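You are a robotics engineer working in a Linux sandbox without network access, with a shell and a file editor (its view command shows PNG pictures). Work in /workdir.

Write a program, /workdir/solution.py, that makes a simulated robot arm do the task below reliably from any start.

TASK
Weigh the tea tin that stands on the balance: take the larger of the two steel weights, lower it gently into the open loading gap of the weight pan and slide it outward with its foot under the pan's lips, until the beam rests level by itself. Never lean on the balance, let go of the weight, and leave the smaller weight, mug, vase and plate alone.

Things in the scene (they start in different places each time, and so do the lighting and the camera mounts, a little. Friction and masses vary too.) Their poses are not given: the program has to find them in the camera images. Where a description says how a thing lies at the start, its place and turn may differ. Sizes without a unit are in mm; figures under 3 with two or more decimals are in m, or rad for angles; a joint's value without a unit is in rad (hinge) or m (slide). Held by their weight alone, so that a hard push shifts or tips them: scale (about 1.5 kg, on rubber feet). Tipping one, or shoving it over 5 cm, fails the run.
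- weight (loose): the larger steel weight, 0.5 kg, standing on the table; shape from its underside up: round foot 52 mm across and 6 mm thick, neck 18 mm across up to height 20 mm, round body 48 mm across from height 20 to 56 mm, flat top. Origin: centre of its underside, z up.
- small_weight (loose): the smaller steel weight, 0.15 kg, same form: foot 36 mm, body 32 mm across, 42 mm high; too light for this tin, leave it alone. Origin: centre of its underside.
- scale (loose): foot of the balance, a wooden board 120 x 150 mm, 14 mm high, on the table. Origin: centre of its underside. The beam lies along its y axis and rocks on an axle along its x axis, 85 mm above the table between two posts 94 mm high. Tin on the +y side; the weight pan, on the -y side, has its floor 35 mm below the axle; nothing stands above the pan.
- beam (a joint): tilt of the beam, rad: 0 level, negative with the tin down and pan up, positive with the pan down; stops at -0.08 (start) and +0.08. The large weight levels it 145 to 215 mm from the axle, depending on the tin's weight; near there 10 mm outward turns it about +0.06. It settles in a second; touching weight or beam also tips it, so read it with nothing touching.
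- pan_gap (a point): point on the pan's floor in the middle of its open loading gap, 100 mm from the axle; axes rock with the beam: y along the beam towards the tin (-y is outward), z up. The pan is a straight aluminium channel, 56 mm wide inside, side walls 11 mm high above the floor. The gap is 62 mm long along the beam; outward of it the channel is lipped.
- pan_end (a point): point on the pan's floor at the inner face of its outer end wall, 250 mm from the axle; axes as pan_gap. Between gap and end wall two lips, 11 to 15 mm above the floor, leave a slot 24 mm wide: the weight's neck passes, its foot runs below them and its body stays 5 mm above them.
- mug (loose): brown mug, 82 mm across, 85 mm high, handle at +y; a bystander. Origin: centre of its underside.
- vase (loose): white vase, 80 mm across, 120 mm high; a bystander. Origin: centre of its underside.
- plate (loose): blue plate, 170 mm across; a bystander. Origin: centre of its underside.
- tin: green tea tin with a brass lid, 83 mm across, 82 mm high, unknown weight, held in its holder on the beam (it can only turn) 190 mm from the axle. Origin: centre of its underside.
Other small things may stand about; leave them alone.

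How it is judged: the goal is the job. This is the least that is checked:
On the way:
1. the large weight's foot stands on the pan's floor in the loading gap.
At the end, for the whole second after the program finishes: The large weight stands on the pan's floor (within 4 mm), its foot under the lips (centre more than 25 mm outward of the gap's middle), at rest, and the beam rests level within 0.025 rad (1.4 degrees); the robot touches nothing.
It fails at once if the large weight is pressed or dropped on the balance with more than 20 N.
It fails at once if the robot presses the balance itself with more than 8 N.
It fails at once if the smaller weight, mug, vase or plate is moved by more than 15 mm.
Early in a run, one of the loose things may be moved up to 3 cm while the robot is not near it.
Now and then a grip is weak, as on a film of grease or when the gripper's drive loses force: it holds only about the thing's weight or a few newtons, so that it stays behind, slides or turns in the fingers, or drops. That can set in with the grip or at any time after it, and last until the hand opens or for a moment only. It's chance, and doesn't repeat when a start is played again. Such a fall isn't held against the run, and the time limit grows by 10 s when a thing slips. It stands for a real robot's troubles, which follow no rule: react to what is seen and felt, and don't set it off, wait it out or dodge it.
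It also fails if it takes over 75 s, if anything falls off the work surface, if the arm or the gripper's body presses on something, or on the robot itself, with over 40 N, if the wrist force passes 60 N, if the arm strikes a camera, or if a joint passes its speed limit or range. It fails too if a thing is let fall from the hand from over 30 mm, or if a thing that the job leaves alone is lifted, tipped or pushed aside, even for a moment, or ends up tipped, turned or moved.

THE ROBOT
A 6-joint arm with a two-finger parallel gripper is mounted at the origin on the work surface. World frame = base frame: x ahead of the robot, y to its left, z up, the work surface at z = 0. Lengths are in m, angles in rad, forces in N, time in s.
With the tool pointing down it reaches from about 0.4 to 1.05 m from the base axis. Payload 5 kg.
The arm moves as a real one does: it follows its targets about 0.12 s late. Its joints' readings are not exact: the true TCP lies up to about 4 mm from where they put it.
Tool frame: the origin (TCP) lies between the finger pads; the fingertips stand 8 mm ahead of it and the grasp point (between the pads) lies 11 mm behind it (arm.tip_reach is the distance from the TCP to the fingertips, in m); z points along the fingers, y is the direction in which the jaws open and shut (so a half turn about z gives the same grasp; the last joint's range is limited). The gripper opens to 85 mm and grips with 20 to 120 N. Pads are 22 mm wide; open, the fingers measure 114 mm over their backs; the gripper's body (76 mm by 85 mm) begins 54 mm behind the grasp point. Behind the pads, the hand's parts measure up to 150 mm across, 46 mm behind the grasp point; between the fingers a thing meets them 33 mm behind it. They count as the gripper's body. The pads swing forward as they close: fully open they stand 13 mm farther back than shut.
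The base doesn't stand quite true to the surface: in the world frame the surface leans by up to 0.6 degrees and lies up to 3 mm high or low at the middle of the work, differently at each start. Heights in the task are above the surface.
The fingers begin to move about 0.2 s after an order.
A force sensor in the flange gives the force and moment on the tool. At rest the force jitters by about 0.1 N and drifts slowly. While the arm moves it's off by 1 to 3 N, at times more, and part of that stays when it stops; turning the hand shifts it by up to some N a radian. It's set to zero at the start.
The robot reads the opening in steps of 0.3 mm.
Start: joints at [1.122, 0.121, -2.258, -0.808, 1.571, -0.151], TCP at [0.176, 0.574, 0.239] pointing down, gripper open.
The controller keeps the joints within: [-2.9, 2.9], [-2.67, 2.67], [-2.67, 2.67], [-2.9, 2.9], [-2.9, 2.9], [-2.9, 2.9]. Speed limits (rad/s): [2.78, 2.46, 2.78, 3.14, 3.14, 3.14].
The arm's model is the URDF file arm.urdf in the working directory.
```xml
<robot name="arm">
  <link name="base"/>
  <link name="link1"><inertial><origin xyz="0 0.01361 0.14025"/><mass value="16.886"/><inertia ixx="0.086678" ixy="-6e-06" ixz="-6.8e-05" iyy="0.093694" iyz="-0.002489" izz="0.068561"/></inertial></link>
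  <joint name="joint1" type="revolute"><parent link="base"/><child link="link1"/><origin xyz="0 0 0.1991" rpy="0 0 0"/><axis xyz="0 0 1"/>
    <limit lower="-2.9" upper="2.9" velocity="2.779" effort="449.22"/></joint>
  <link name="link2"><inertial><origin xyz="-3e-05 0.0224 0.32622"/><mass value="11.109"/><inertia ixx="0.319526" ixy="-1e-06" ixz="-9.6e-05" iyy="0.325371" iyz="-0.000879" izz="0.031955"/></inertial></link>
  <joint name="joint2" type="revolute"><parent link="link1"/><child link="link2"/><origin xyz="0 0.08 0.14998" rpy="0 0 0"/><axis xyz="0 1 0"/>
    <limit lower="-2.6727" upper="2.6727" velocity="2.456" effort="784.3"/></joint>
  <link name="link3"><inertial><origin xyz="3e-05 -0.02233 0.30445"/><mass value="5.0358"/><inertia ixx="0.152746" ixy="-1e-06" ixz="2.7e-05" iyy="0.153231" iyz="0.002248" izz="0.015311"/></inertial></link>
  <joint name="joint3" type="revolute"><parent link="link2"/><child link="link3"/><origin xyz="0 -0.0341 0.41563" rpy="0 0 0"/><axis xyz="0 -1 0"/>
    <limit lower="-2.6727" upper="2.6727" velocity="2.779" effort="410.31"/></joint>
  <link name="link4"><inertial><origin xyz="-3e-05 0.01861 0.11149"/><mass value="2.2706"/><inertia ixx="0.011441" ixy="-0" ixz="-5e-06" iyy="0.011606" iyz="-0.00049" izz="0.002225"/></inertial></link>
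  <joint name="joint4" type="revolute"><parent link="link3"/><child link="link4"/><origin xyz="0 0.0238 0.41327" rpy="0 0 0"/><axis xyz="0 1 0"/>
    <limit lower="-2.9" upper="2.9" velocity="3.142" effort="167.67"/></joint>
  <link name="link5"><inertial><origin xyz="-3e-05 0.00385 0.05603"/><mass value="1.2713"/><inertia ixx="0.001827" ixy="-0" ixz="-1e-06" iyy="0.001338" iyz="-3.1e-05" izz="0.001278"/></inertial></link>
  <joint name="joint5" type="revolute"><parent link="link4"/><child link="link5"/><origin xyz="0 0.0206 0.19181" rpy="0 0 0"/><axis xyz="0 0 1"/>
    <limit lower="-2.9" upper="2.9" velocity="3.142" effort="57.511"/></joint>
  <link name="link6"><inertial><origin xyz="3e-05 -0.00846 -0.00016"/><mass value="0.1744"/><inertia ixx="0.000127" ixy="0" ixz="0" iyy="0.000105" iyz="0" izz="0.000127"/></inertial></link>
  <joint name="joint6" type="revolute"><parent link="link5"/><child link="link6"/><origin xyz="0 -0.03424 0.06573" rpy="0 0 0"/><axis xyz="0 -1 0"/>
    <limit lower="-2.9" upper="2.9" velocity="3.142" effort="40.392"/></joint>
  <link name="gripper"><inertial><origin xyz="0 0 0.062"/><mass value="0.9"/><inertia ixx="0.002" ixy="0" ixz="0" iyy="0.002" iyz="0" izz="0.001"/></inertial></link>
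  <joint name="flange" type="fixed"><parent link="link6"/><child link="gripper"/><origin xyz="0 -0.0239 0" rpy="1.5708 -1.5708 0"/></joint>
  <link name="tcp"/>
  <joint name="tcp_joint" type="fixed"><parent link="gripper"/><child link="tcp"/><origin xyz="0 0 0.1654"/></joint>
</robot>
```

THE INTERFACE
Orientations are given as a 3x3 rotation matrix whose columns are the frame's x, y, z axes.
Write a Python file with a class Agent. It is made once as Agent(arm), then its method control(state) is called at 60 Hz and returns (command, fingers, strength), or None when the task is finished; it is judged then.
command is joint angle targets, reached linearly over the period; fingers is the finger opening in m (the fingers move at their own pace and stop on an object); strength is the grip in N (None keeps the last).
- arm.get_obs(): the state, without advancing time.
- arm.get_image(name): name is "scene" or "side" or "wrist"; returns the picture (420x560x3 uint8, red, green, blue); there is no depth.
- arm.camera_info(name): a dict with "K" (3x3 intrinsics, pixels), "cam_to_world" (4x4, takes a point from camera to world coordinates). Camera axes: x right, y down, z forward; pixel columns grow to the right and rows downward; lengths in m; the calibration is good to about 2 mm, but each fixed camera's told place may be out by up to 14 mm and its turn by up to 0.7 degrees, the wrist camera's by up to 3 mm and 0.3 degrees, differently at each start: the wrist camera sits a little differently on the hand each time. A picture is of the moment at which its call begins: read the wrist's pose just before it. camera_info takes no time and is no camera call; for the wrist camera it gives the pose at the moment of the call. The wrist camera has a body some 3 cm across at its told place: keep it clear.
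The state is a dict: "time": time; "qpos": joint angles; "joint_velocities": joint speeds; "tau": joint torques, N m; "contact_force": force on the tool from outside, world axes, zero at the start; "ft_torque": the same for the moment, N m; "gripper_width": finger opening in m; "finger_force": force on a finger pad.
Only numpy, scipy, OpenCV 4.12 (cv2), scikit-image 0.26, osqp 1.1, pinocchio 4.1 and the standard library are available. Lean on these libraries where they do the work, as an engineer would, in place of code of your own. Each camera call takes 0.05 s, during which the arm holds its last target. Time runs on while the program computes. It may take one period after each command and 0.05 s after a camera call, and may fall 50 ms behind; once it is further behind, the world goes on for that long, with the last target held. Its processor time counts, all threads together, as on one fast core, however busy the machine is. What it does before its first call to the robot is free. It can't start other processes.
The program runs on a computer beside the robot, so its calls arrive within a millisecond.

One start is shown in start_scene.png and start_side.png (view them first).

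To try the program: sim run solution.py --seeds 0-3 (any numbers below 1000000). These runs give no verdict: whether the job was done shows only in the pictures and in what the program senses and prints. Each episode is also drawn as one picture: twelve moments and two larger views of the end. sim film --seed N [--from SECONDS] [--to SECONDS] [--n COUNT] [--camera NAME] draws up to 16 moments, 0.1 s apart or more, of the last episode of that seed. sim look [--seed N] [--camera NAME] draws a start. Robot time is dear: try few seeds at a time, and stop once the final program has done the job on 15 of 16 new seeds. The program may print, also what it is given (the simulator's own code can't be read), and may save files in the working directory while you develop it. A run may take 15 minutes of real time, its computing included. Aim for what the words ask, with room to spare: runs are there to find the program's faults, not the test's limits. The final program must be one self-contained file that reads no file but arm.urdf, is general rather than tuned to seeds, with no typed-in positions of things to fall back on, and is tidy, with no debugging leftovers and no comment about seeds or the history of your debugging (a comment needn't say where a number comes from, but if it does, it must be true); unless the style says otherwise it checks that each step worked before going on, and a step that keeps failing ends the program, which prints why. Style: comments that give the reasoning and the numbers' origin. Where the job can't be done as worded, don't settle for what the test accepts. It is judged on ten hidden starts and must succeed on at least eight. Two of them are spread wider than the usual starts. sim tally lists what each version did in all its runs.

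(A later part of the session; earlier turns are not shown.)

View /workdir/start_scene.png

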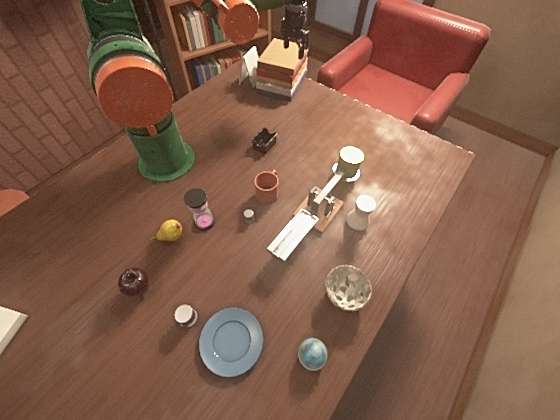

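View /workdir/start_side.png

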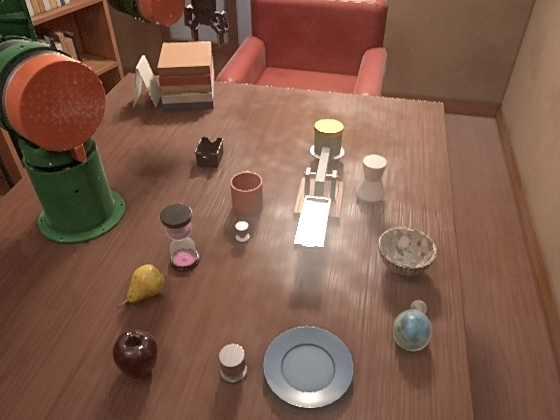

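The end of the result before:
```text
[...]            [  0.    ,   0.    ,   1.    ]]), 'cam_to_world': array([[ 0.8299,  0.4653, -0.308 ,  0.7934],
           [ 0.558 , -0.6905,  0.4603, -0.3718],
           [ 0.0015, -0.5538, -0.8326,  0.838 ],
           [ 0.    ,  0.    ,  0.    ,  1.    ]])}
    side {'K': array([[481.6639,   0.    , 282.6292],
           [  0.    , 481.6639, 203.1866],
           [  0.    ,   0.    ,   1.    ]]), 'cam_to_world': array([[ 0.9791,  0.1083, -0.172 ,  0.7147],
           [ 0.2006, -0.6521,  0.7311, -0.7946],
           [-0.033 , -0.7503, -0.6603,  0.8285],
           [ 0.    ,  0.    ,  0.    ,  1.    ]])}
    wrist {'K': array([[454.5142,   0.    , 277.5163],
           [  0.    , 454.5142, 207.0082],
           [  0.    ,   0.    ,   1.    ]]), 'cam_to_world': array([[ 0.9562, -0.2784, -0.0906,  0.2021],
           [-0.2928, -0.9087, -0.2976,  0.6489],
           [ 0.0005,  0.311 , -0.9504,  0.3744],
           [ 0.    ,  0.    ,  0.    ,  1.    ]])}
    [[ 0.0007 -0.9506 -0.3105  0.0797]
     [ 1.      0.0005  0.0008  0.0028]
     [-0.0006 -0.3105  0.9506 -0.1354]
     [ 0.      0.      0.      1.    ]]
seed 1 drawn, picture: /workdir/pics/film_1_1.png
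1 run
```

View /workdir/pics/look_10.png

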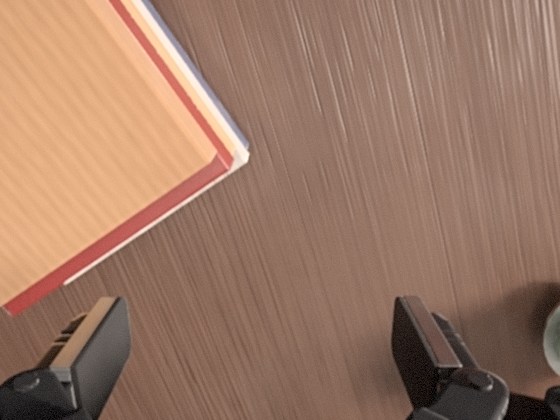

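```bash
cd /workdir; cat > dev/base.py <<'E'
import numpy as np, pinocchio as pin, pickle, time, hashlib
np.set_printoptions(precision=4,suppress=True)
def down(yaw):
    c,s=np.cos(yaw),np.sin(yaw); return np.array([[c,s,0],[s,-c,0],[0,0,-1.]])
class Base:
    def __init__(s,arm):
        s.arm=arm
        s.m=pin.buildModelFromUrdf('arm.urdf'); s.d=s.m.createData(); s.f=s.m.getFrameId('tcp')
        s.st=arm.get_obs(); s.q=np.array(s.st['qpos']); s.g=s.run(); s.rec=[]; s.w=0.085; s.F=None; s.log=[]
    def fk(s,q):
        pin.framesForwardKinematics(s.m,s.d,np.array(q)); return s.d.oMf[s.f].homogeneous.copy()
    def ik(s,p,R,q):
        q=q.copy()
        for _ in range(60):
            T=s.fk(q); e=np.r_[p-T[:3,3],pin.log3(R@T[:3,:3].T)]
            if np.abs(e).max()<1e-6: break
            J=pin.computeFrameJacobian(s.m,s.d,q,s.f,pin.LOCAL_WORLD_ALIGNED)
            dq=np.linalg.solve(J.T@J+1e-5*np.eye(6),J.T@e); q+=dq*min(1,.3/np.abs(dq).max())
        return q
    def move(s,p,R,T):
        A=s.fk(s.q); w=pin.log3(R@A[:3,:3].T); n=int(T*60)
        for i in range(1,n+1):
            u=i/n; u=u**3*(10-15*u+6*u*u)
            s.q=s.ik(A[:3,3]+u*(np.array(p)-A[:3,3]),pin.exp3(u*w)@A[:3,:3],s.q); yield
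    def wait(s,T):
        for i in range(int(T*60)): yield
    def snap(s,c,tag=''):
        ci=s.arm.camera_info(c); o=s.arm.get_obs(); im=s.arm.get_image(c)
        s.rec.append(dict(cam=c,tag=tag,K=ci['K'],T=ci['cam_to_world'],im=im,tcp=s.fk(o['qpos']),t=o['time']))
    def control(s,st):
        s.st=st; s.log.append(dict(st,cmd=s.q.copy()))
        try:
            next(s.g); return s.q,s.w,s.F
        except StopIteration:
            n='data/%s_%s.pkl'%(s.name,hashlib.md5(s.rec[0]['T'].tobytes()).hexdigest()[:5]); print(n)
            pickle.dump((s.rec,s.log),open(n,'wb')); return None
E
cat dev/base.py - > dev/c1.py <<'E'
class Agent(Base):
    name='ov'
    def run(s):
        s.snap('scene'); s.snap('side')
        R0=s.fk(s.q)[:3,:3]
        yield from s.move([0.3,0.5,0.36],down(0.8),0.9)
        yield from s.move([0.56,0.08,0.36],down(-1.0),1.6)
        yield from s.move([0.60,0.02,0.36],down(-np.pi/2),0.8)
        yield from s.wait(.4); s.snap('wrist'); s.snap('scene'); s.snap('side')
        yield from s.move([0.55,-0.25,0.36],down(-np.pi/2),1.0)
        yield from s.wait(.4); s.snap('wrist')
        yield from s.move([0.60,0.0,0.22],down(-np.pi/2),1.2)
        yield from s.wait(.4); s.snap('wrist')
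        print(s.q)
E
time sim run dev/c1.py --seeds 0-3
```

```text
seed 0: ran (8.35 s)
  peaks (forces smoothed over 0.04 s; joint_speed as a share of its limit): {'wrist_N': 1.75, 'joint_speed': 0.4}
  printed:
    [-0.1511  0.1659 -2.2733 -0.8684  1.5708  1.4197]
    data/ov_f8b06.pkl
seed 1: ran (8.35 s)
  peaks (forces smoothed over 0.04 s; joint_speed as a share of its limit): {'wrist_N': 1.73, 'joint_speed': 0.4}
  printed:
    [-0.1511  0.1659 -2.2733 -0.8684  1.5708  1.4197]
    data/ov_7e453.pkl
seed 2: ran (8.35 s)
  peaks (forces smoothed over 0.04 s; joint_speed as a share of its limit): {'wrist_N': 1.73, 'joint_speed': 0.4}
  printed:
    [-0.1511  0.1659 -2.2733 -0.8684  1.5708  1.4197]
    data/ov_6bdf0.pkl
seed 3: ran (8.35 s)
  peaks (forces smoothed over 0.04 s; joint_speed as a share of its limit): {'wrist_N': 1.71, 'joint_speed': 0.4}
  printed:
    [-0.1511  0.1659 -2.2733 -0.8684  1.5708  1.4197]
    data/ov_cc416.pkl
seed 0 drawn, picture: /workdir/pics/film_5_0.png
seed 1 drawn, picture: /workdir/pics/film_5_1.png
seed 2 drawn, picture: /workdir/pics/film_5_2.png
seed 3 drawn, picture: /workdir/pics/film_5_3.png
4 run

real	0m32.430s
user	0m0.059s
sys	0m0.023s
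```

```bash
cd /workdir; python3 -c "
import cv2,numpy as np,pickle
rows=[]
for n in 'f8b06 7e453 6bdf0 cc416'.split():
    r,_=pickle.load(open(f'data/ov_{n}.pkl','rb'))
    rows.append(np.hstack([r[i]['im'] for i in (2,5,6)]))
    print([r[i]['K'][0] for i in range(3)],r[0]['T'][:3,3],r[1]['T'][:3,3])
cv2.imwrite('m.png',np.vstack(rows)[...,::-1])"
```

View /workdir/m.png

```text
[array([291.63821877,   0.        , 275.76690263]), array([481.66394503,   0.        , 282.6292021 ]), array([454.51420181,   0.        , 277.51625863])] [ 0.7803921  -0.35814186  0.886639  ] [ 0.70822989 -0.81309855  0.81231684]
[array([291.63821877,   0.        , 275.76690263]), array([481.66394503,   0.        , 282.6292021 ]), array([454.51420181,   0.        , 277.51625863])] [ 0.79343115 -0.37181921  0.83795989] [ 0.71474771 -0.79461187  0.82845792]
[array([291.63821877,   0.        , 275.76690263]), array([481.66394503,   0.        , 282.6292021 ]), array([454.51420181,   0.        , 277.51625863])] [ 0.79545748 -0.34658367  0.86128944] [ 0.70487462 -0.79210274  0.84695354]
[array([291.63821877,   0.        , 275.76690263]), array([481.66394503,   0.        , 282.6292021 ]), array([454.51420181,   0.        , 277.51625863])] [ 0.79021482 -0.35672343  0.86525146] [ 0.67934554 -0.77939267  0.81591247]
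```

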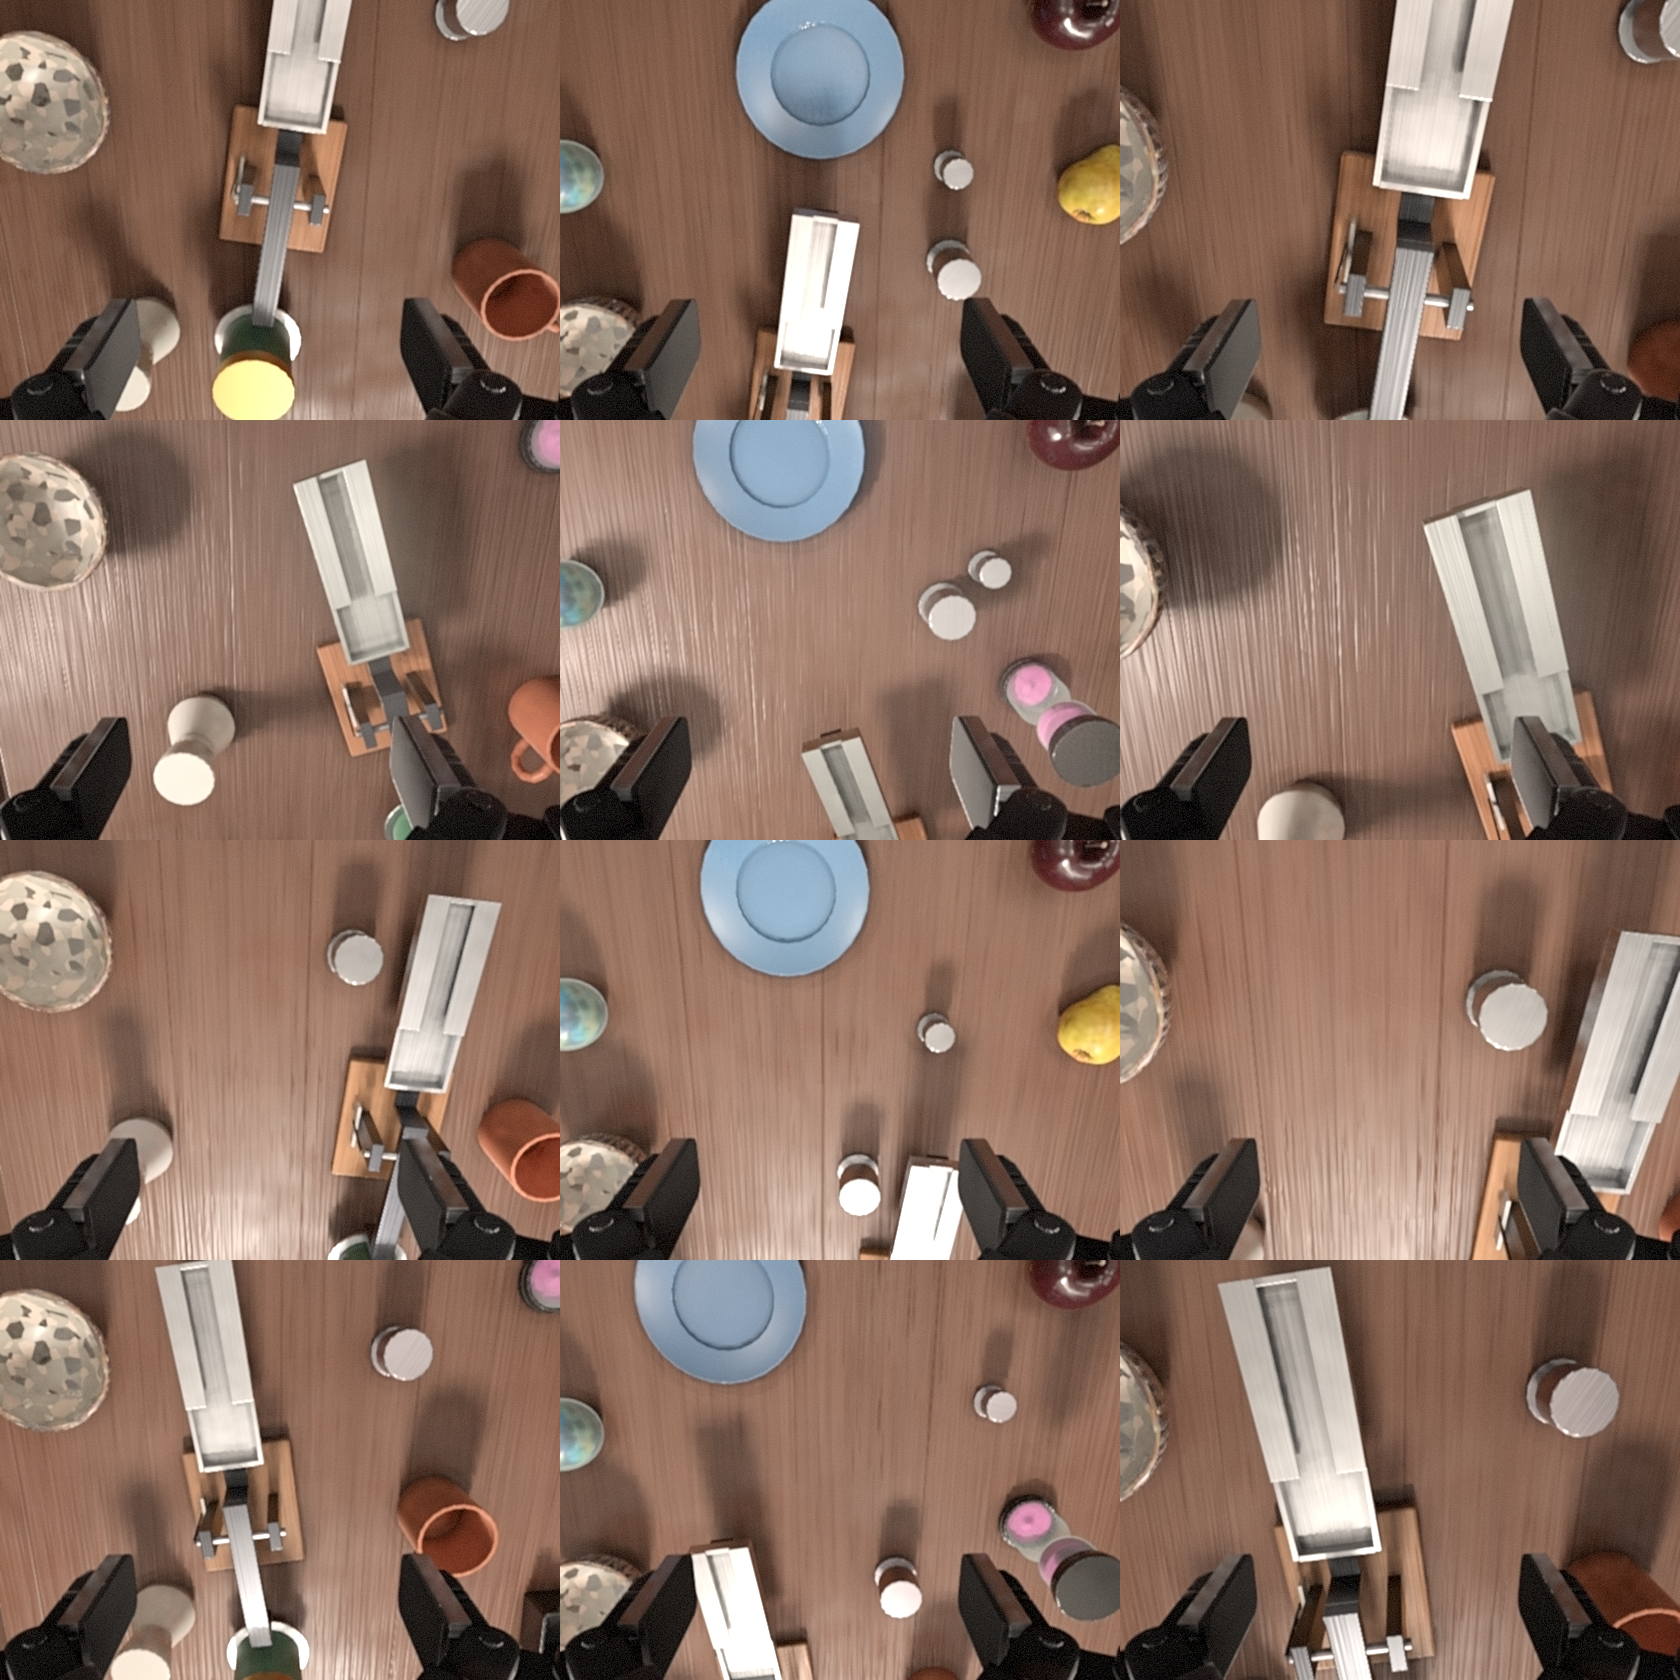

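```bash
cd /workdir; python3 -c "
import cv2,numpy as np,pickle
r,_=pickle.load(open(f'data/ov_cc416.pkl','rb'))
a=cv2.resize(r[6]['im'][0:420,60:320],None,fx=3,fy=3,interpolation=cv2.INTER_CUBIC)
r,_=pickle.load(open(f'data/ov_7e453.pkl','rb'))
b=cv2.resize(r[6]['im'][0:420,270:530],None,fx=3,fy=3,interpolation=cv2.INTER_CUBIC)
cv2.imwrite('m.png',np.hstack([a,b])[...,::-1])
rows=[]
for n in 'f8b06 7e453 6bdf0 cc416'.split():
    r,_=pickle.load(open(f'data/ov_{n}.pkl','rb'))
    rows.append(np.hstack([r[i]['im'] for i in (1,3,4)]))
cv2.imwrite('m2.png',np.vstack(rows)[...,::-1])
"
```

View /workdir/m.png

View /workdir/m2.png

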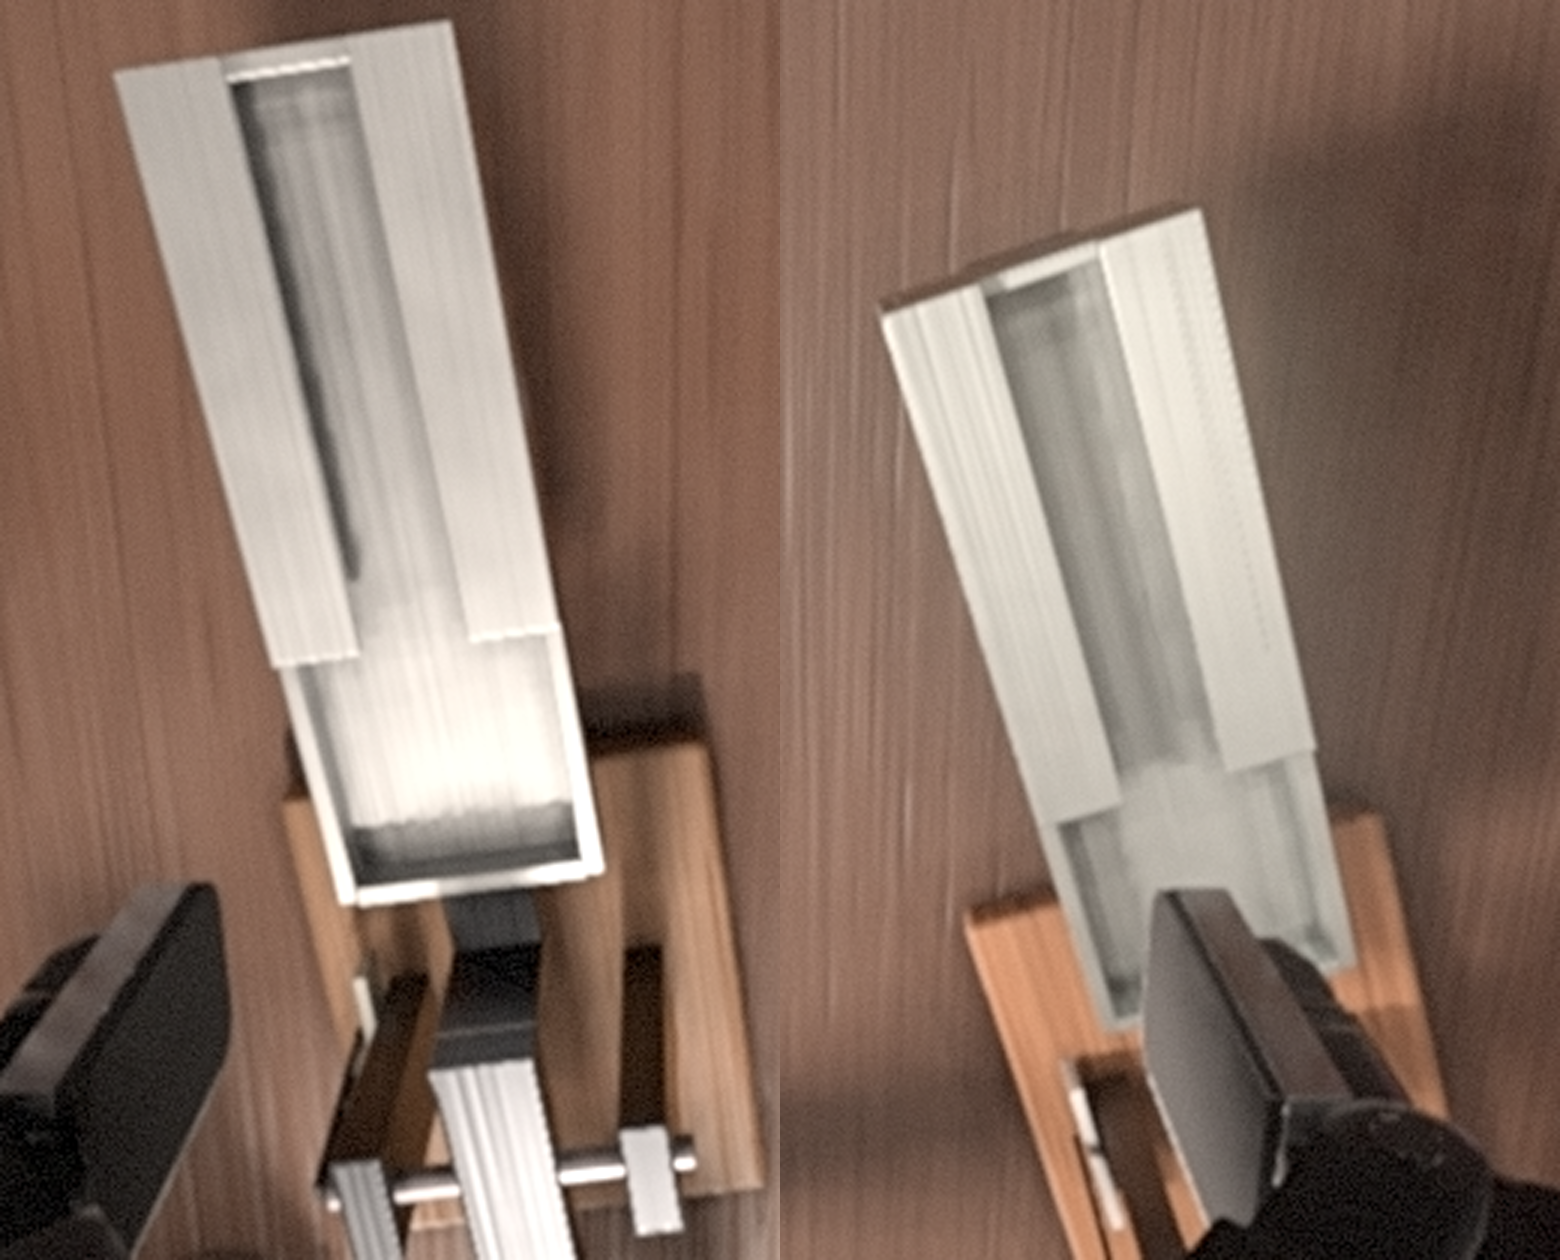

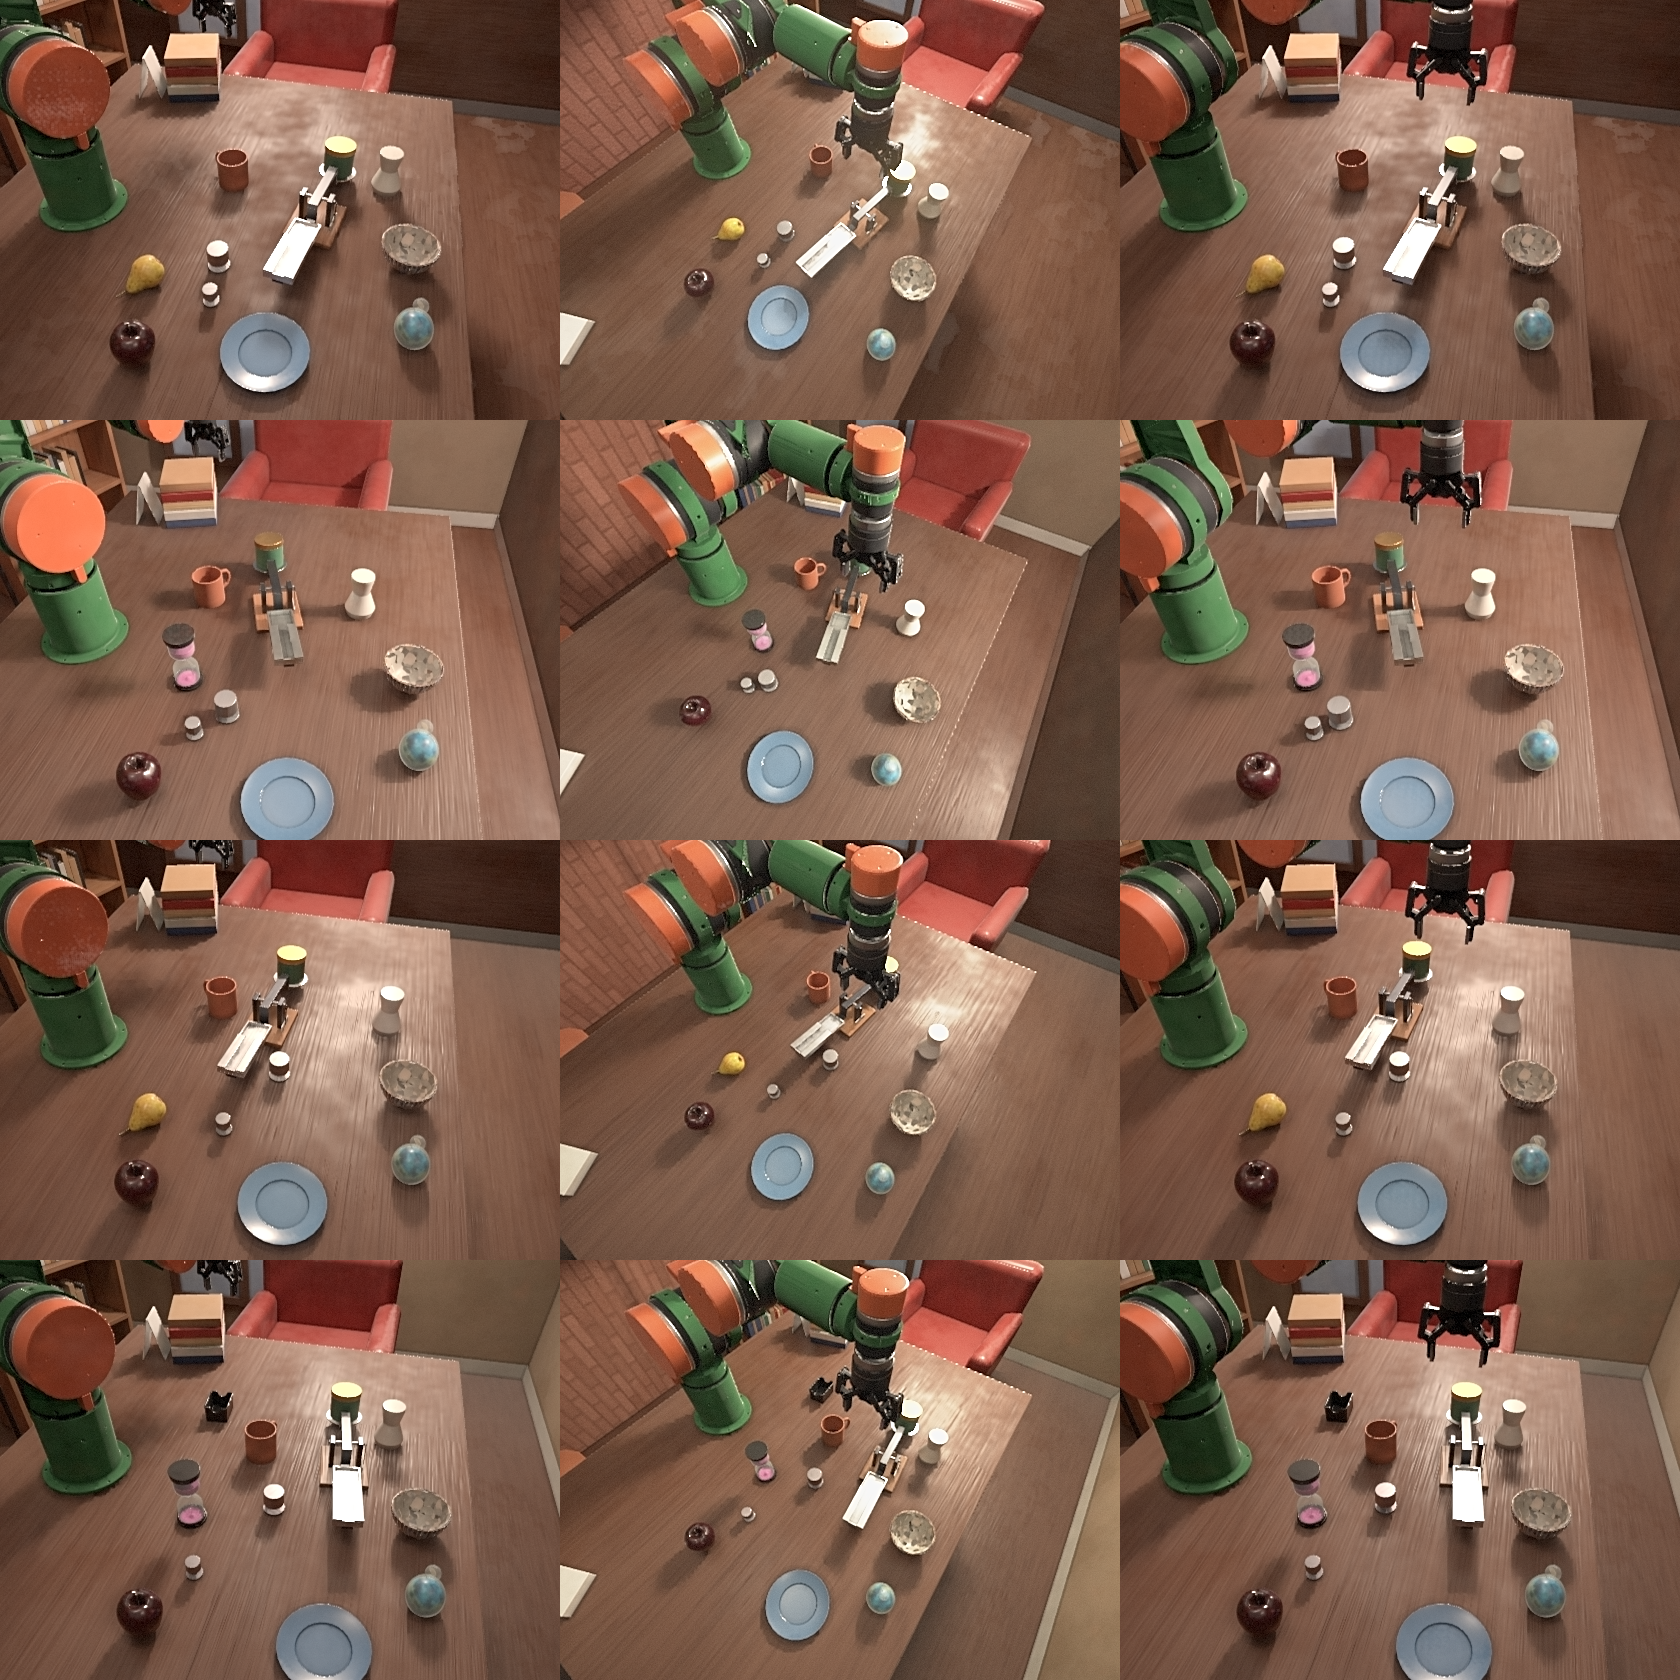

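```bash
cd /workdir; cat > dev/geo.py <<'E'
import cv2,numpy as np,pickle,time,glob
from scipy.optimize import least_squares
from scipy.spatial.transform import Rotation as Rot
np.set_printoptions(precision=4,suppress=True,linewidth=170)
class View:
    def __init__(s,r):
        s.K=r['K'];s.T=r['T'];s.im=r['im'];f=s.im.astype(np.float32)
        s.blue=cv2.GaussianBlur(f[...,2],(0,0),.7); s.metal=f[...,2]-.5*f[...,0]
    def proj(s,P):
        c=(P-s.T[:3,3])@s.T[:3,:3]; return (c@s.K.T)[...,:2]/c[...,2:]
    def plan(s,im,z,o,cell,n,border=0):
        Ti=np.linalg.inv(s.T); H=s.K@Ti[:3]@np.array([[cell,0,o[0]],[0,cell,o[1]],[0,0,z],[0,0,1]])
        return cv2.warpPerspective(im,H,n,flags=cv2.INTER_LINEAR|cv2.WARP_INVERSE_MAP,borderMode=cv2.BORDER_REPLICATE)
O=np.array([.15,-.55]);C=.004;N=(250,250)
def panscore(v):
    m=v.plan(v.metal,.078,O,C,N); out=[]
    for a in range(0,180,4):
        M=cv2.getRotationMatrix2D((125,125),a,1); r=cv2.warpAffine(m,M,N,borderMode=cv2.BORDER_REPLICATE)
        half=cv2.blur(r,(13,21)); side=cv2.blur(r,(4,21)); end=cv2.blur(r,(13,4))
        h=half-np.maximum(np.roll(side,11,1),np.roll(side,-11,1))
        sc=np.minimum(np.roll(h,11,0),np.roll(h,-11,0))
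        sc=np.minimum(sc,cv2.blur(r,(13,43))-np.maximum(np.roll(end,26,0),np.roll(end,-26,0)))
        out.append(cv2.warpAffine(sc,M,N,flags=cv2.INTER_LINEAR|cv2.WARP_INVERSE_MAP))
    return np.array(out)
def discscore(v,z=.056):
    m=cv2.GaussianBlur(v.plan(v.metal,z,O,.002,(500,500)),(0,0),1); sc=0
    for a in np.arange(16)*np.pi/8:
        u=np.array([np.sin(a),np.cos(a)])/.002
        sc=sc+np.clip((np.roll(m,np.rint(-u*.019).astype(int),(0,1))-np.roll(m,np.rint(-u*.030).astype(int),(0,1)))/30,-1,1)/16
    return sc
if __name__=='__main__':
  from skimage.feature import peak_local_max
  for n in 'f8b06 7e453 6bdf0 cc416'.split():
    r,_=pickle.load(open(f'data/ov_{n}.pkl','rb')); V=[View(x) for x in r]; print(n)
    for i in (0,1,2,6):
        t=time.time(); s=panscore(V[i]); k=np.unravel_index(s.argmax(),s.shape); p=O+C*np.array([k[2],k[1]])
        m=s.max(0); cv2.circle(m,(int(k[2]),int(k[1])),20,0,-1)
        print(' pan',i,k[0]*4,p,s.max(),m.max(),time.time()-t)
    for i in (0,1,2,5,6):
        t=time.time(); s=discscore(V[i]); pk=peak_local_max(s,10,num_peaks=5)
        print(' disc',i,[(tuple(float(x) for x in (O+.002*k[::-1]).round(3)),round(float(s[tuple(k)]),2)) for k in pk],round(time.time()-t,3))
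E
python3 dev/geo.py
```

```text
f8b06
 pan 0 168 [ 0.562 -0.094] 80.57208 37.48864 0.15604805946350098
 pan 1 168 [ 0.562 -0.098] 97.51684 33.546432 0.1229696273803711
 pan 2 24 [ 0.438 -0.174] 30.190134 29.602697 0.08783626556396484
 pan 6 164 [ 0.57  -0.086] 31.395046 23.381432 0.09128999710083008
 disc 0 [((0.392, -0.12), 1.0), ((0.838, -0.218), 0.84), ((0.424, -0.226), 0.7), ((0.308, -0.378), 0.7), ((0.814, -0.06), 0.67)] 0.02
 disc 1 [((0.402, -0.124), 1.0), ((0.84, -0.214), 0.84), ((0.586, 0.226), 0.74), ((0.564, -0.158), 0.68), ((0.318, -0.36), 0.66)] 0.016
 disc 2 [((0.418, -0.108), 0.81), ((1.128, -0.048), 0.68), ((0.576, -0.53), 0.65), ((0.766, 0.31), 0.64), ((0.816, -0.062), 0.62)] 0.016
 disc 5 [((0.416, -0.106), 1.0), ((0.59, 0.094), 0.8), ((0.594, 0.198), 0.65), ((0.596, 0.262), 0.65), ((1.128, -0.212), 0.64)] 0.017
 disc 6 [((0.578, -0.524), 0.75), ((0.58, -0.032), 0.68), ((0.59, 0.09), 0.65), ((0.746, 0.428), 0.61), ((0.576, -0.482), 0.57)] 0.02
7e453
 pan 0 16 [0.69 0.23] 52.89405 50.82361 0.09065771102905273
 pan 1 0 [0.694 0.194] 41.61503 34.095387 0.10871624946594238
 pan 2 20 [0.526 0.022] 51.608448 31.168106 0.0942237377166748
 pan 6 20 [0.526 0.014] 45.97697 15.19335 0.1097710132598877
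 disc 0 [((0.852, -0.218), 1.0), ((0.444, -0.184), 1.0), ((0.356, -0.118), 0.92), ((0.714, 0.198), 0.84), ((0.784, -0.018), 0.81)] 0.017
 disc 1 [((0.442, -0.192), 1.0), ((0.844, -0.232), 0.99), ((0.346, -0.152), 0.8), ((0.4, -0.274), 0.68), ((0.71, 0.154), 0.62)] 0.019
 disc 2 [((1.128, 0.324), 0.68), ((0.782, -0.02), 0.68), ((0.798, -0.05), 0.67), ((0.448, 0.324), 0.64), ((0.484, 0.094), 0.61)] 0.02
 disc 5 [((0.43, -0.196), 1.0), ((0.346, -0.12), 0.78), ((0.804, -0.048), 0.65), ((0.378, 0.04), 0.61), ((1.128, -0.214), 0.59)] 0.019
 disc 6 [((1.126, -0.046), 0.59), ((1.128, 0.15), 0.57), ((0.52, -0.044), 0.57), ((0.786, -0.034), 0.56), ((0.492, 0.068), 0.55)] 0.021
6bdf0
 pan 0 172 [0.434 0.01 ] 56.101913 20.034313 0.0950615406036377
 pan 1 172 [ 0.45  -0.002] 73.50766 18.589008 0.09478425979614258
 pan 2 168 [0.446 0.034] 63.892467 24.46475 0.07658052444458008
 pan 6 132 [0.414 0.022] 21.970383 16.995863 0.08965682983398438
 disc 0 [((0.516, 0.0), 1.0), ((0.84, -0.208), 0.81), ((0.452, -0.194), 0.64), ((0.468, 0.428), 0.63), ((0.81, -0.052), 0.62)] 0.02
 disc 1 [((0.534, -0.004), 1.0), ((0.858, -0.204), 0.79), ((0.458, 0.074), 0.76), ((0.452, -0.042), 0.68), ((0.778, 0.324), 0.65)] 0.016
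 disc 2 [((0.52, -0.008), 1.0), ((1.128, -0.052), 0.76), ((0.796, -0.052), 0.73), ((0.536, 0.428), 0.64), ((0.444, -0.038), 0.62)] 0.014
 disc 5 [((0.52, -0.008), 1.0), ((0.45, -0.026), 0.75), ((1.128, -0.216), 0.68), ((0.626, -0.53), 0.63), ((0.558, -0.53), 0.62)] 0.013
 disc 6 [((0.518, -0.006), 1.0), ((0.442, -0.036), 0.69), ((0.448, -0.008), 0.65), ((0.432, 0.114), 0.64), ((0.458, 0.086), 0.63)] 0.015
cc416
 pan 0 8 [ 0.658 -0.01 ] 96.65499 28.433664 0.0711832046508789
 pan 1 8 [ 0.67 -0.03] 81.527306 21.635382 0.07916450500488281
 pan 2 12 [ 0.658 -0.01 ] 62.23149 49.310978 0.08286738395690918
 pan 6 12 [ 0.654 -0.01 ] 62.69443 31.36081 0.08016562461853027
 disc 0 [((0.496, -0.034), 1.0), ((0.354, -0.122), 0.82), ((0.846, -0.216), 0.81), ((0.402, -0.252), 0.68), ((0.732, 0.334), 0.66)] 0.015
 disc 1 [((0.504, -0.042), 1.0), ((0.85, -0.22), 0.8), ((0.748, 0.364), 0.75), ((0.352, -0.154), 0.72), ((0.648, 0.166), 0.65)] 0.015
 disc 2 [((0.472, -0.028), 1.0), ((0.8, -0.054), 0.74), ((1.128, -0.054), 0.65), ((0.646, 0.048), 0.62), ((0.792, 0.428), 0.58)] 0.015
 disc 5 [((0.476, -0.032), 1.0), ((0.658, -0.07), 0.75), ((0.344, -0.128), 0.72), ((0.808, -0.05), 0.66), ((1.128, -0.214), 0.65)] 0.015
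 disc 6 [((0.472, -0.026), 1.0), ((0.646, 0.05), 0.7), ((0.642, 0.428), 0.68), ((0.654, -0.086), 0.65), ((0.64, 0.176), 0.62)] 0.016
```

```bash
cd /workdir; python3 -c "
import cv2,numpy as np,pickle
rows=[]
ims=[cv2.imread('start_scene.png')[...,::-1],cv2.imread('start_side.png')[...,::-1]]+[cv2.imread(f'pics/look_{i}.png')[...,::-1] for i in (1,4,7)]+[pickle.load(open('data/ov_7e453.pkl','rb'))[0][1]['im']]
for im in ims:
    f=cv2.GaussianBlur(im.astype(np.float32),(0,0),1)[60:340,100:480]+10
    R,G,B=f[...,0],f[...,1],f[...,2]
    a=np.clip((B/R-.6)/.3,0,1)*np.clip((B-70)/60,0,1)*np.clip((1.2-B/R)/.1,0,1); g=np.clip((G/np.maximum(R,B)-.9)/.25,0,1)
    rows.append(np.hstack([f-10,np.dstack([a]*3)*255,np.dstack([g]*3)*255]))
cv2.imwrite('m.png',np.vstack(rows)[...,::-1])
"
```

View /workdir/m.png

```text
[ WARN:0@0.233] global loadsave.cpp:1063 imwrite_ Unsupported depth image for selected encoder is fallbacked to CV_8U.
```

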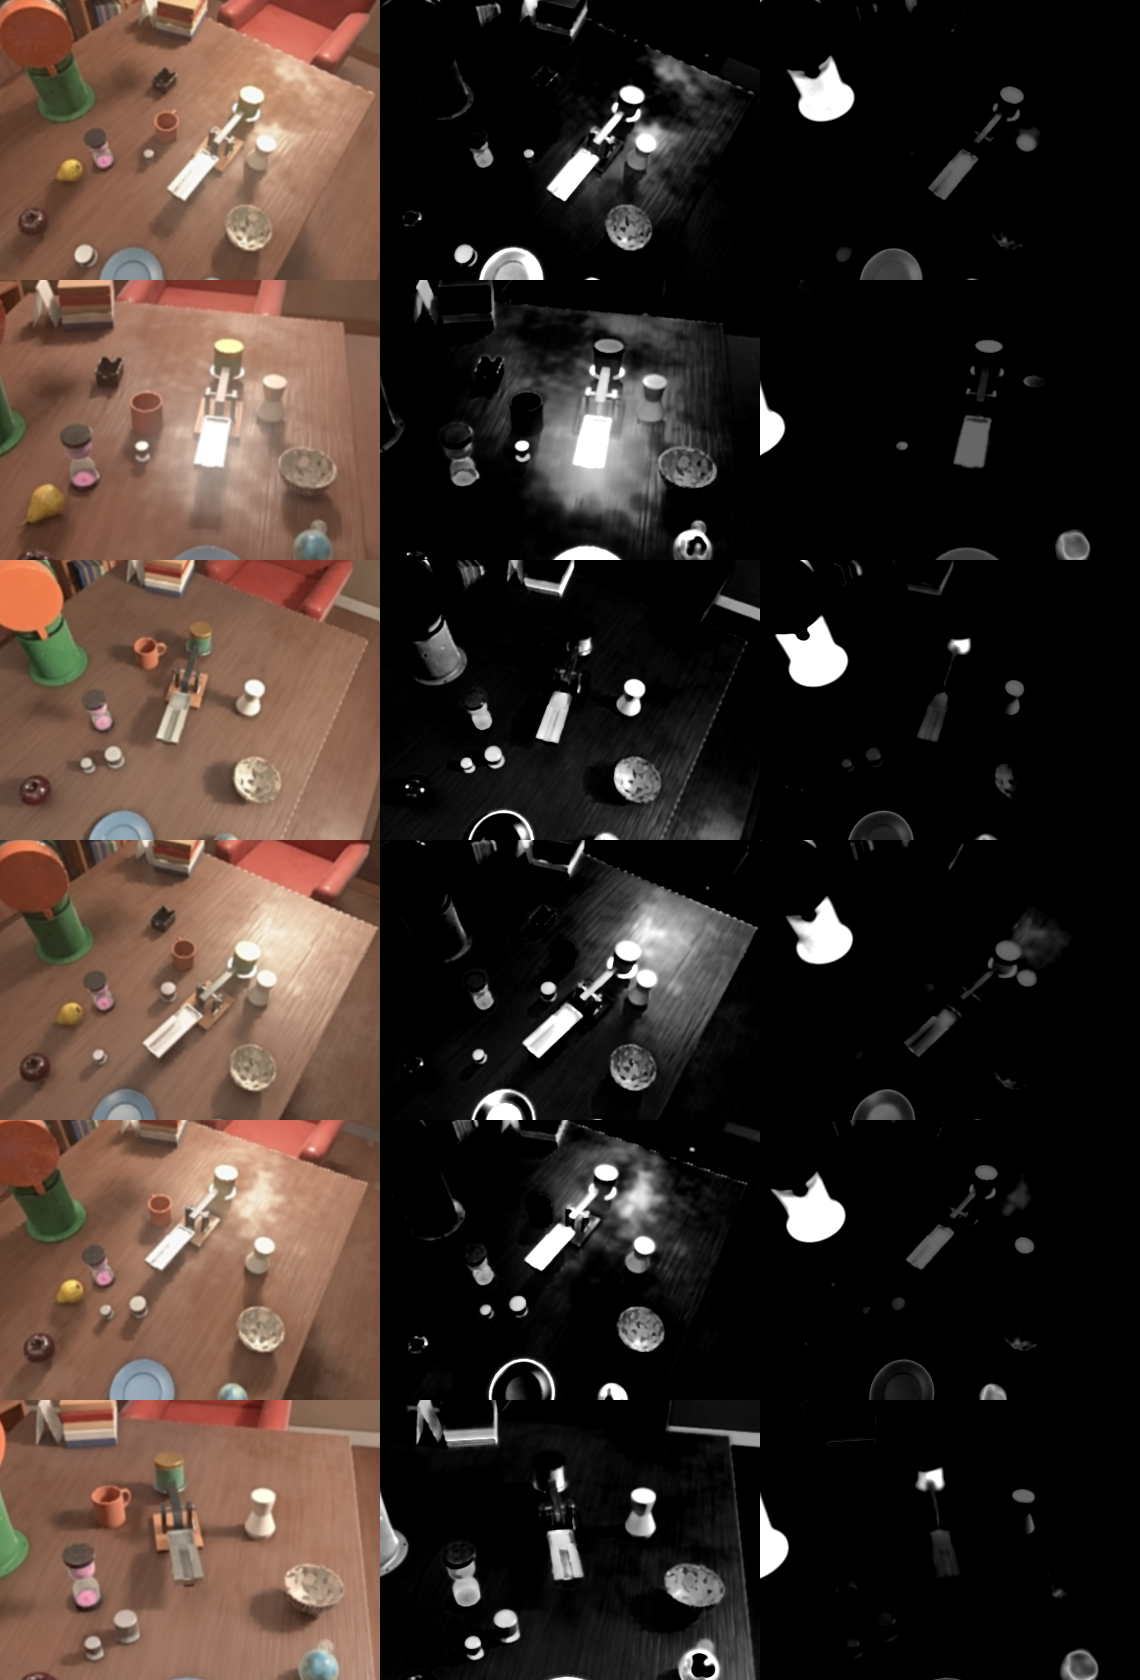

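```bash
cd /workdir; sed -i 's|s.metal=f\[...,2\]-.5\*f\[...,0\]|g=cv2.GaussianBlur(f,(0,0),.7)+10; s.metal=100*np.clip((g[...,2]/g[...,0]-.6)/.35,0,1)*np.clip((g[...,2]-60)/60,0,1)|' dev/geo.py; python3 dev/geo.py | grep -E 'pan [01]|disc [015]'
cat > dev/geo2.py <<'E'
from geo import *
def frame(p):
    R=Rot.from_euler('ZX',[p[3],p[4]]).as_matrix(); return R,p[:3]
def model(W,e,i,zi):
    P=[];Nn=[];L=[]
    def seg(a,b,n,k,l):
        P.extend(np.linspace(a,b,k));Nn.extend([n]*k);L.extend([l]*k)
    for s in(-1,1):
        seg([s*W,-.137,-.02],[s*W,-.248,-.02],[s,0,0],24,0)
        seg([s*W,-.072,-.024],[s*W,-.122,-.024],[s,0,0],12,1)
        seg([s*.015,-e,-.02],[s*.028,-e,-.02],[0,-1,0],6,2)
        seg([s*.015,-.131,-.02],[s*.026,-.131,-.02],[0,1,0],5,4)
        seg([s*.012,-.16,-.02],[s*.012,-.24,-.02],[-s,0,0],12,5)
    seg([-.027,-i,zi],[.027,-i,zi],[0,1,0],14,3)
    return np.array(P),np.array(Nn,float),np.array(L)
def edges(v,P,Nn,rng):
    u=v.proj(P); t=v.proj(P+1e-3*np.cross(Nn,[0,0,1]))-u; n=np.c_[-t[:,1],t[:,0]]; n/=np.linalg.norm(n,axis=1)[:,None]
    n*=np.sign(((v.proj(P+1e-3*Nn)-u)*n).sum(1))[:,None]
    d=np.arange(-rng-1,rng+1.01,.25); xy=(u[:,None]+d[None,:,None]*n[:,None]).astype(np.float32)
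    pr=cv2.remap(v.blue,xy[...,0],xy[...,1],cv2.INTER_CUBIC); g=pr[:,:-8]-pr[:,8:]; k=g.argmax(1)
    ok=(g.max(1)>12)&(u[:,0]>5)&(u[:,0]<555)&(u[:,1]>5)&(u[:,1]<415)
    return u+d[4:-4][k][:,None]*n,n,ok
for n,c,a,ids in (('cc416',[.656,-.01],10,(2,6,5)),('7e453',[.526,.018],20,(2,6,5)),('6bdf0',[.446,.034],-12,(2,6,5)),('f8b06',[.57,-.09],-12,(2,6,5))):
    r,_=pickle.load(open(f'data/ov_{n}.pkl','rb')); V=[View(r[i]) for i in ids]
    a=np.radians(a); p=np.r_[c[0]-.16*np.sin(a),c[1]+.16*np.cos(a),.085,a,-.08,.032,.254,.065]
    for it,rng in enumerate((14,10,6,3,2,2)):
        R,t=frame(p);P,Nn,L=model(*p[5:],-.024); ms=[edges(v,P@R.T+t,Nn@R.T,rng) for v in V]
        def res(x,all=False):
            R,t=frame(x);P=model(*x[5:],-.024)[0]@R.T+t
            if all: return [((m[0]-v.proj(P))*m[1]).sum(1) for v,m in zip(V,ms)]
            return np.r_[np.concatenate([((m[0]-v.proj(P))*m[1]).sum(1)[m[2]&((L<4)|(it>3))] for v,m in zip(V,ms)]),(x[5:]-[.032,.254,.065])*(1e5 if it<3 else 10),(x[4]+.08)*(1e4 if it<3 else 10)]
        p=least_squares(res,p,loss='cauchy',f_scale=rng/6,x_scale=.01).x
    print(n,p)
    for rr,m in zip(res(p,True),ms): print('   ',[(int((m[2]&(L==l)).sum()),round(float(np.median(rr[m[2]&(L==l)])),2)) for l in range(6) if (m[2]&(L==l)).any()])
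E
PYTHONPATH=dev python3 dev/geo2.py
```

```text
 pan 0 172 [ 0.558 -0.094] 66.75985 36.73485 0.13553333282470703
 pan 1 168 [ 0.562 -0.098] 80.37702 38.57776 0.10078763961791992
 disc 0 [((0.39, -0.12), 1.0), ((0.426, -0.226), 0.79), ((0.308, -0.378), 0.67), ((0.594, 0.212), 0.65), ((0.584, 0.078), 0.63)] 0.017
 disc 1 [((0.402, -0.124), 1.0), ((0.584, 0.224), 0.76), ((0.832, -0.212), 0.71), ((0.834, -0.254), 0.66), ((0.564, -0.16), 0.64)] 0.018
 disc 5 [((0.414, -0.106), 1.0), ((0.59, 0.092), 0.71), ((0.602, 0.42), 0.68), ((0.43, -0.226), 0.67), ((0.6, 0.368), 0.65)] 0.014
 pan 0 20 [0.53  0.022] 62.683617 52.73336 0.06994795799255371
 pan 1 20 [0.526 0.01 ] 60.013924 39.35057 0.0700526237487793
 disc 0 [((0.444, -0.184), 1.0), ((0.444, 0.344), 0.9), ((0.716, 0.198), 0.81), ((0.848, -0.218), 0.77), ((0.784, -0.02), 0.74)] 0.014
 disc 1 [((0.44, -0.192), 1.0), ((0.434, 0.358), 0.89), ((0.5, 0.094), 0.72), ((0.4, -0.274), 0.71), ((0.838, -0.218), 0.64)] 0.014
 disc 5 [((0.43, -0.194), 1.0), ((0.804, -0.048), 0.7), ((0.392, 0.004), 0.69), ((0.378, 0.034), 0.68), ((0.398, -0.246), 0.63)] 0.014
 pan 0 172 [0.434 0.006] 65.99061 31.032957 0.07459259033203125
 pan 1 172 [0.45  0.002] 72.82671 32.189434 0.0715947151184082
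 disc 0 [((0.516, -0.002), 1.0), ((0.452, -0.192), 0.74), ((0.834, -0.2), 0.68), ((0.466, 0.428), 0.64), ((0.448, 0.092), 0.62)] 0.014
 disc 1 [((0.534, -0.004), 1.0), ((0.85, -0.202), 0.8), ((0.464, -0.216), 0.63), ((0.468, 0.088), 0.62), ((0.776, 0.308), 0.61)] 0.013
 disc 5 [((0.522, -0.008), 1.0), ((0.446, -0.202), 0.65), ((0.8, -0.048), 0.63), ((0.314, -0.53), 0.6), ((0.442, -0.028), 0.59)] 0.015
 pan 0 8 [ 0.658 -0.014] 87.59054 29.925621 0.06612896919250488
 pan 1 8 [ 0.666 -0.026] 62.724045 31.365952 0.06879782676696777
 disc 0 [((0.494, -0.034), 1.0), ((0.834, -0.21), 0.75), ((0.404, -0.252), 0.72), ((0.35, -0.116), 0.71), ((0.74, 0.24), 0.6)] 0.014
 disc 1 [((0.502, -0.042), 1.0), ((0.846, -0.21), 0.82), ((0.356, -0.15), 0.73), ((0.746, 0.362), 0.64), ((0.334, -0.114), 0.63)] 0.013
 disc 5 [((0.476, -0.032), 1.0), ((0.34, -0.118), 0.73), ((0.802, -0.046), 0.67), ((0.392, -0.252), 0.64), ((0.32, -0.09), 0.59)] 0.013
Traceback (most recent call last):
  File "/workdir/dev/geo2.py", line 1, in <module>
    from geo import *
  File "/workdir/dev/geo.py", line 1, in <module>
    import cv2,numpy as np,pickle,time,glob
ModuleNotFoundError: No module named 'cv2'
```

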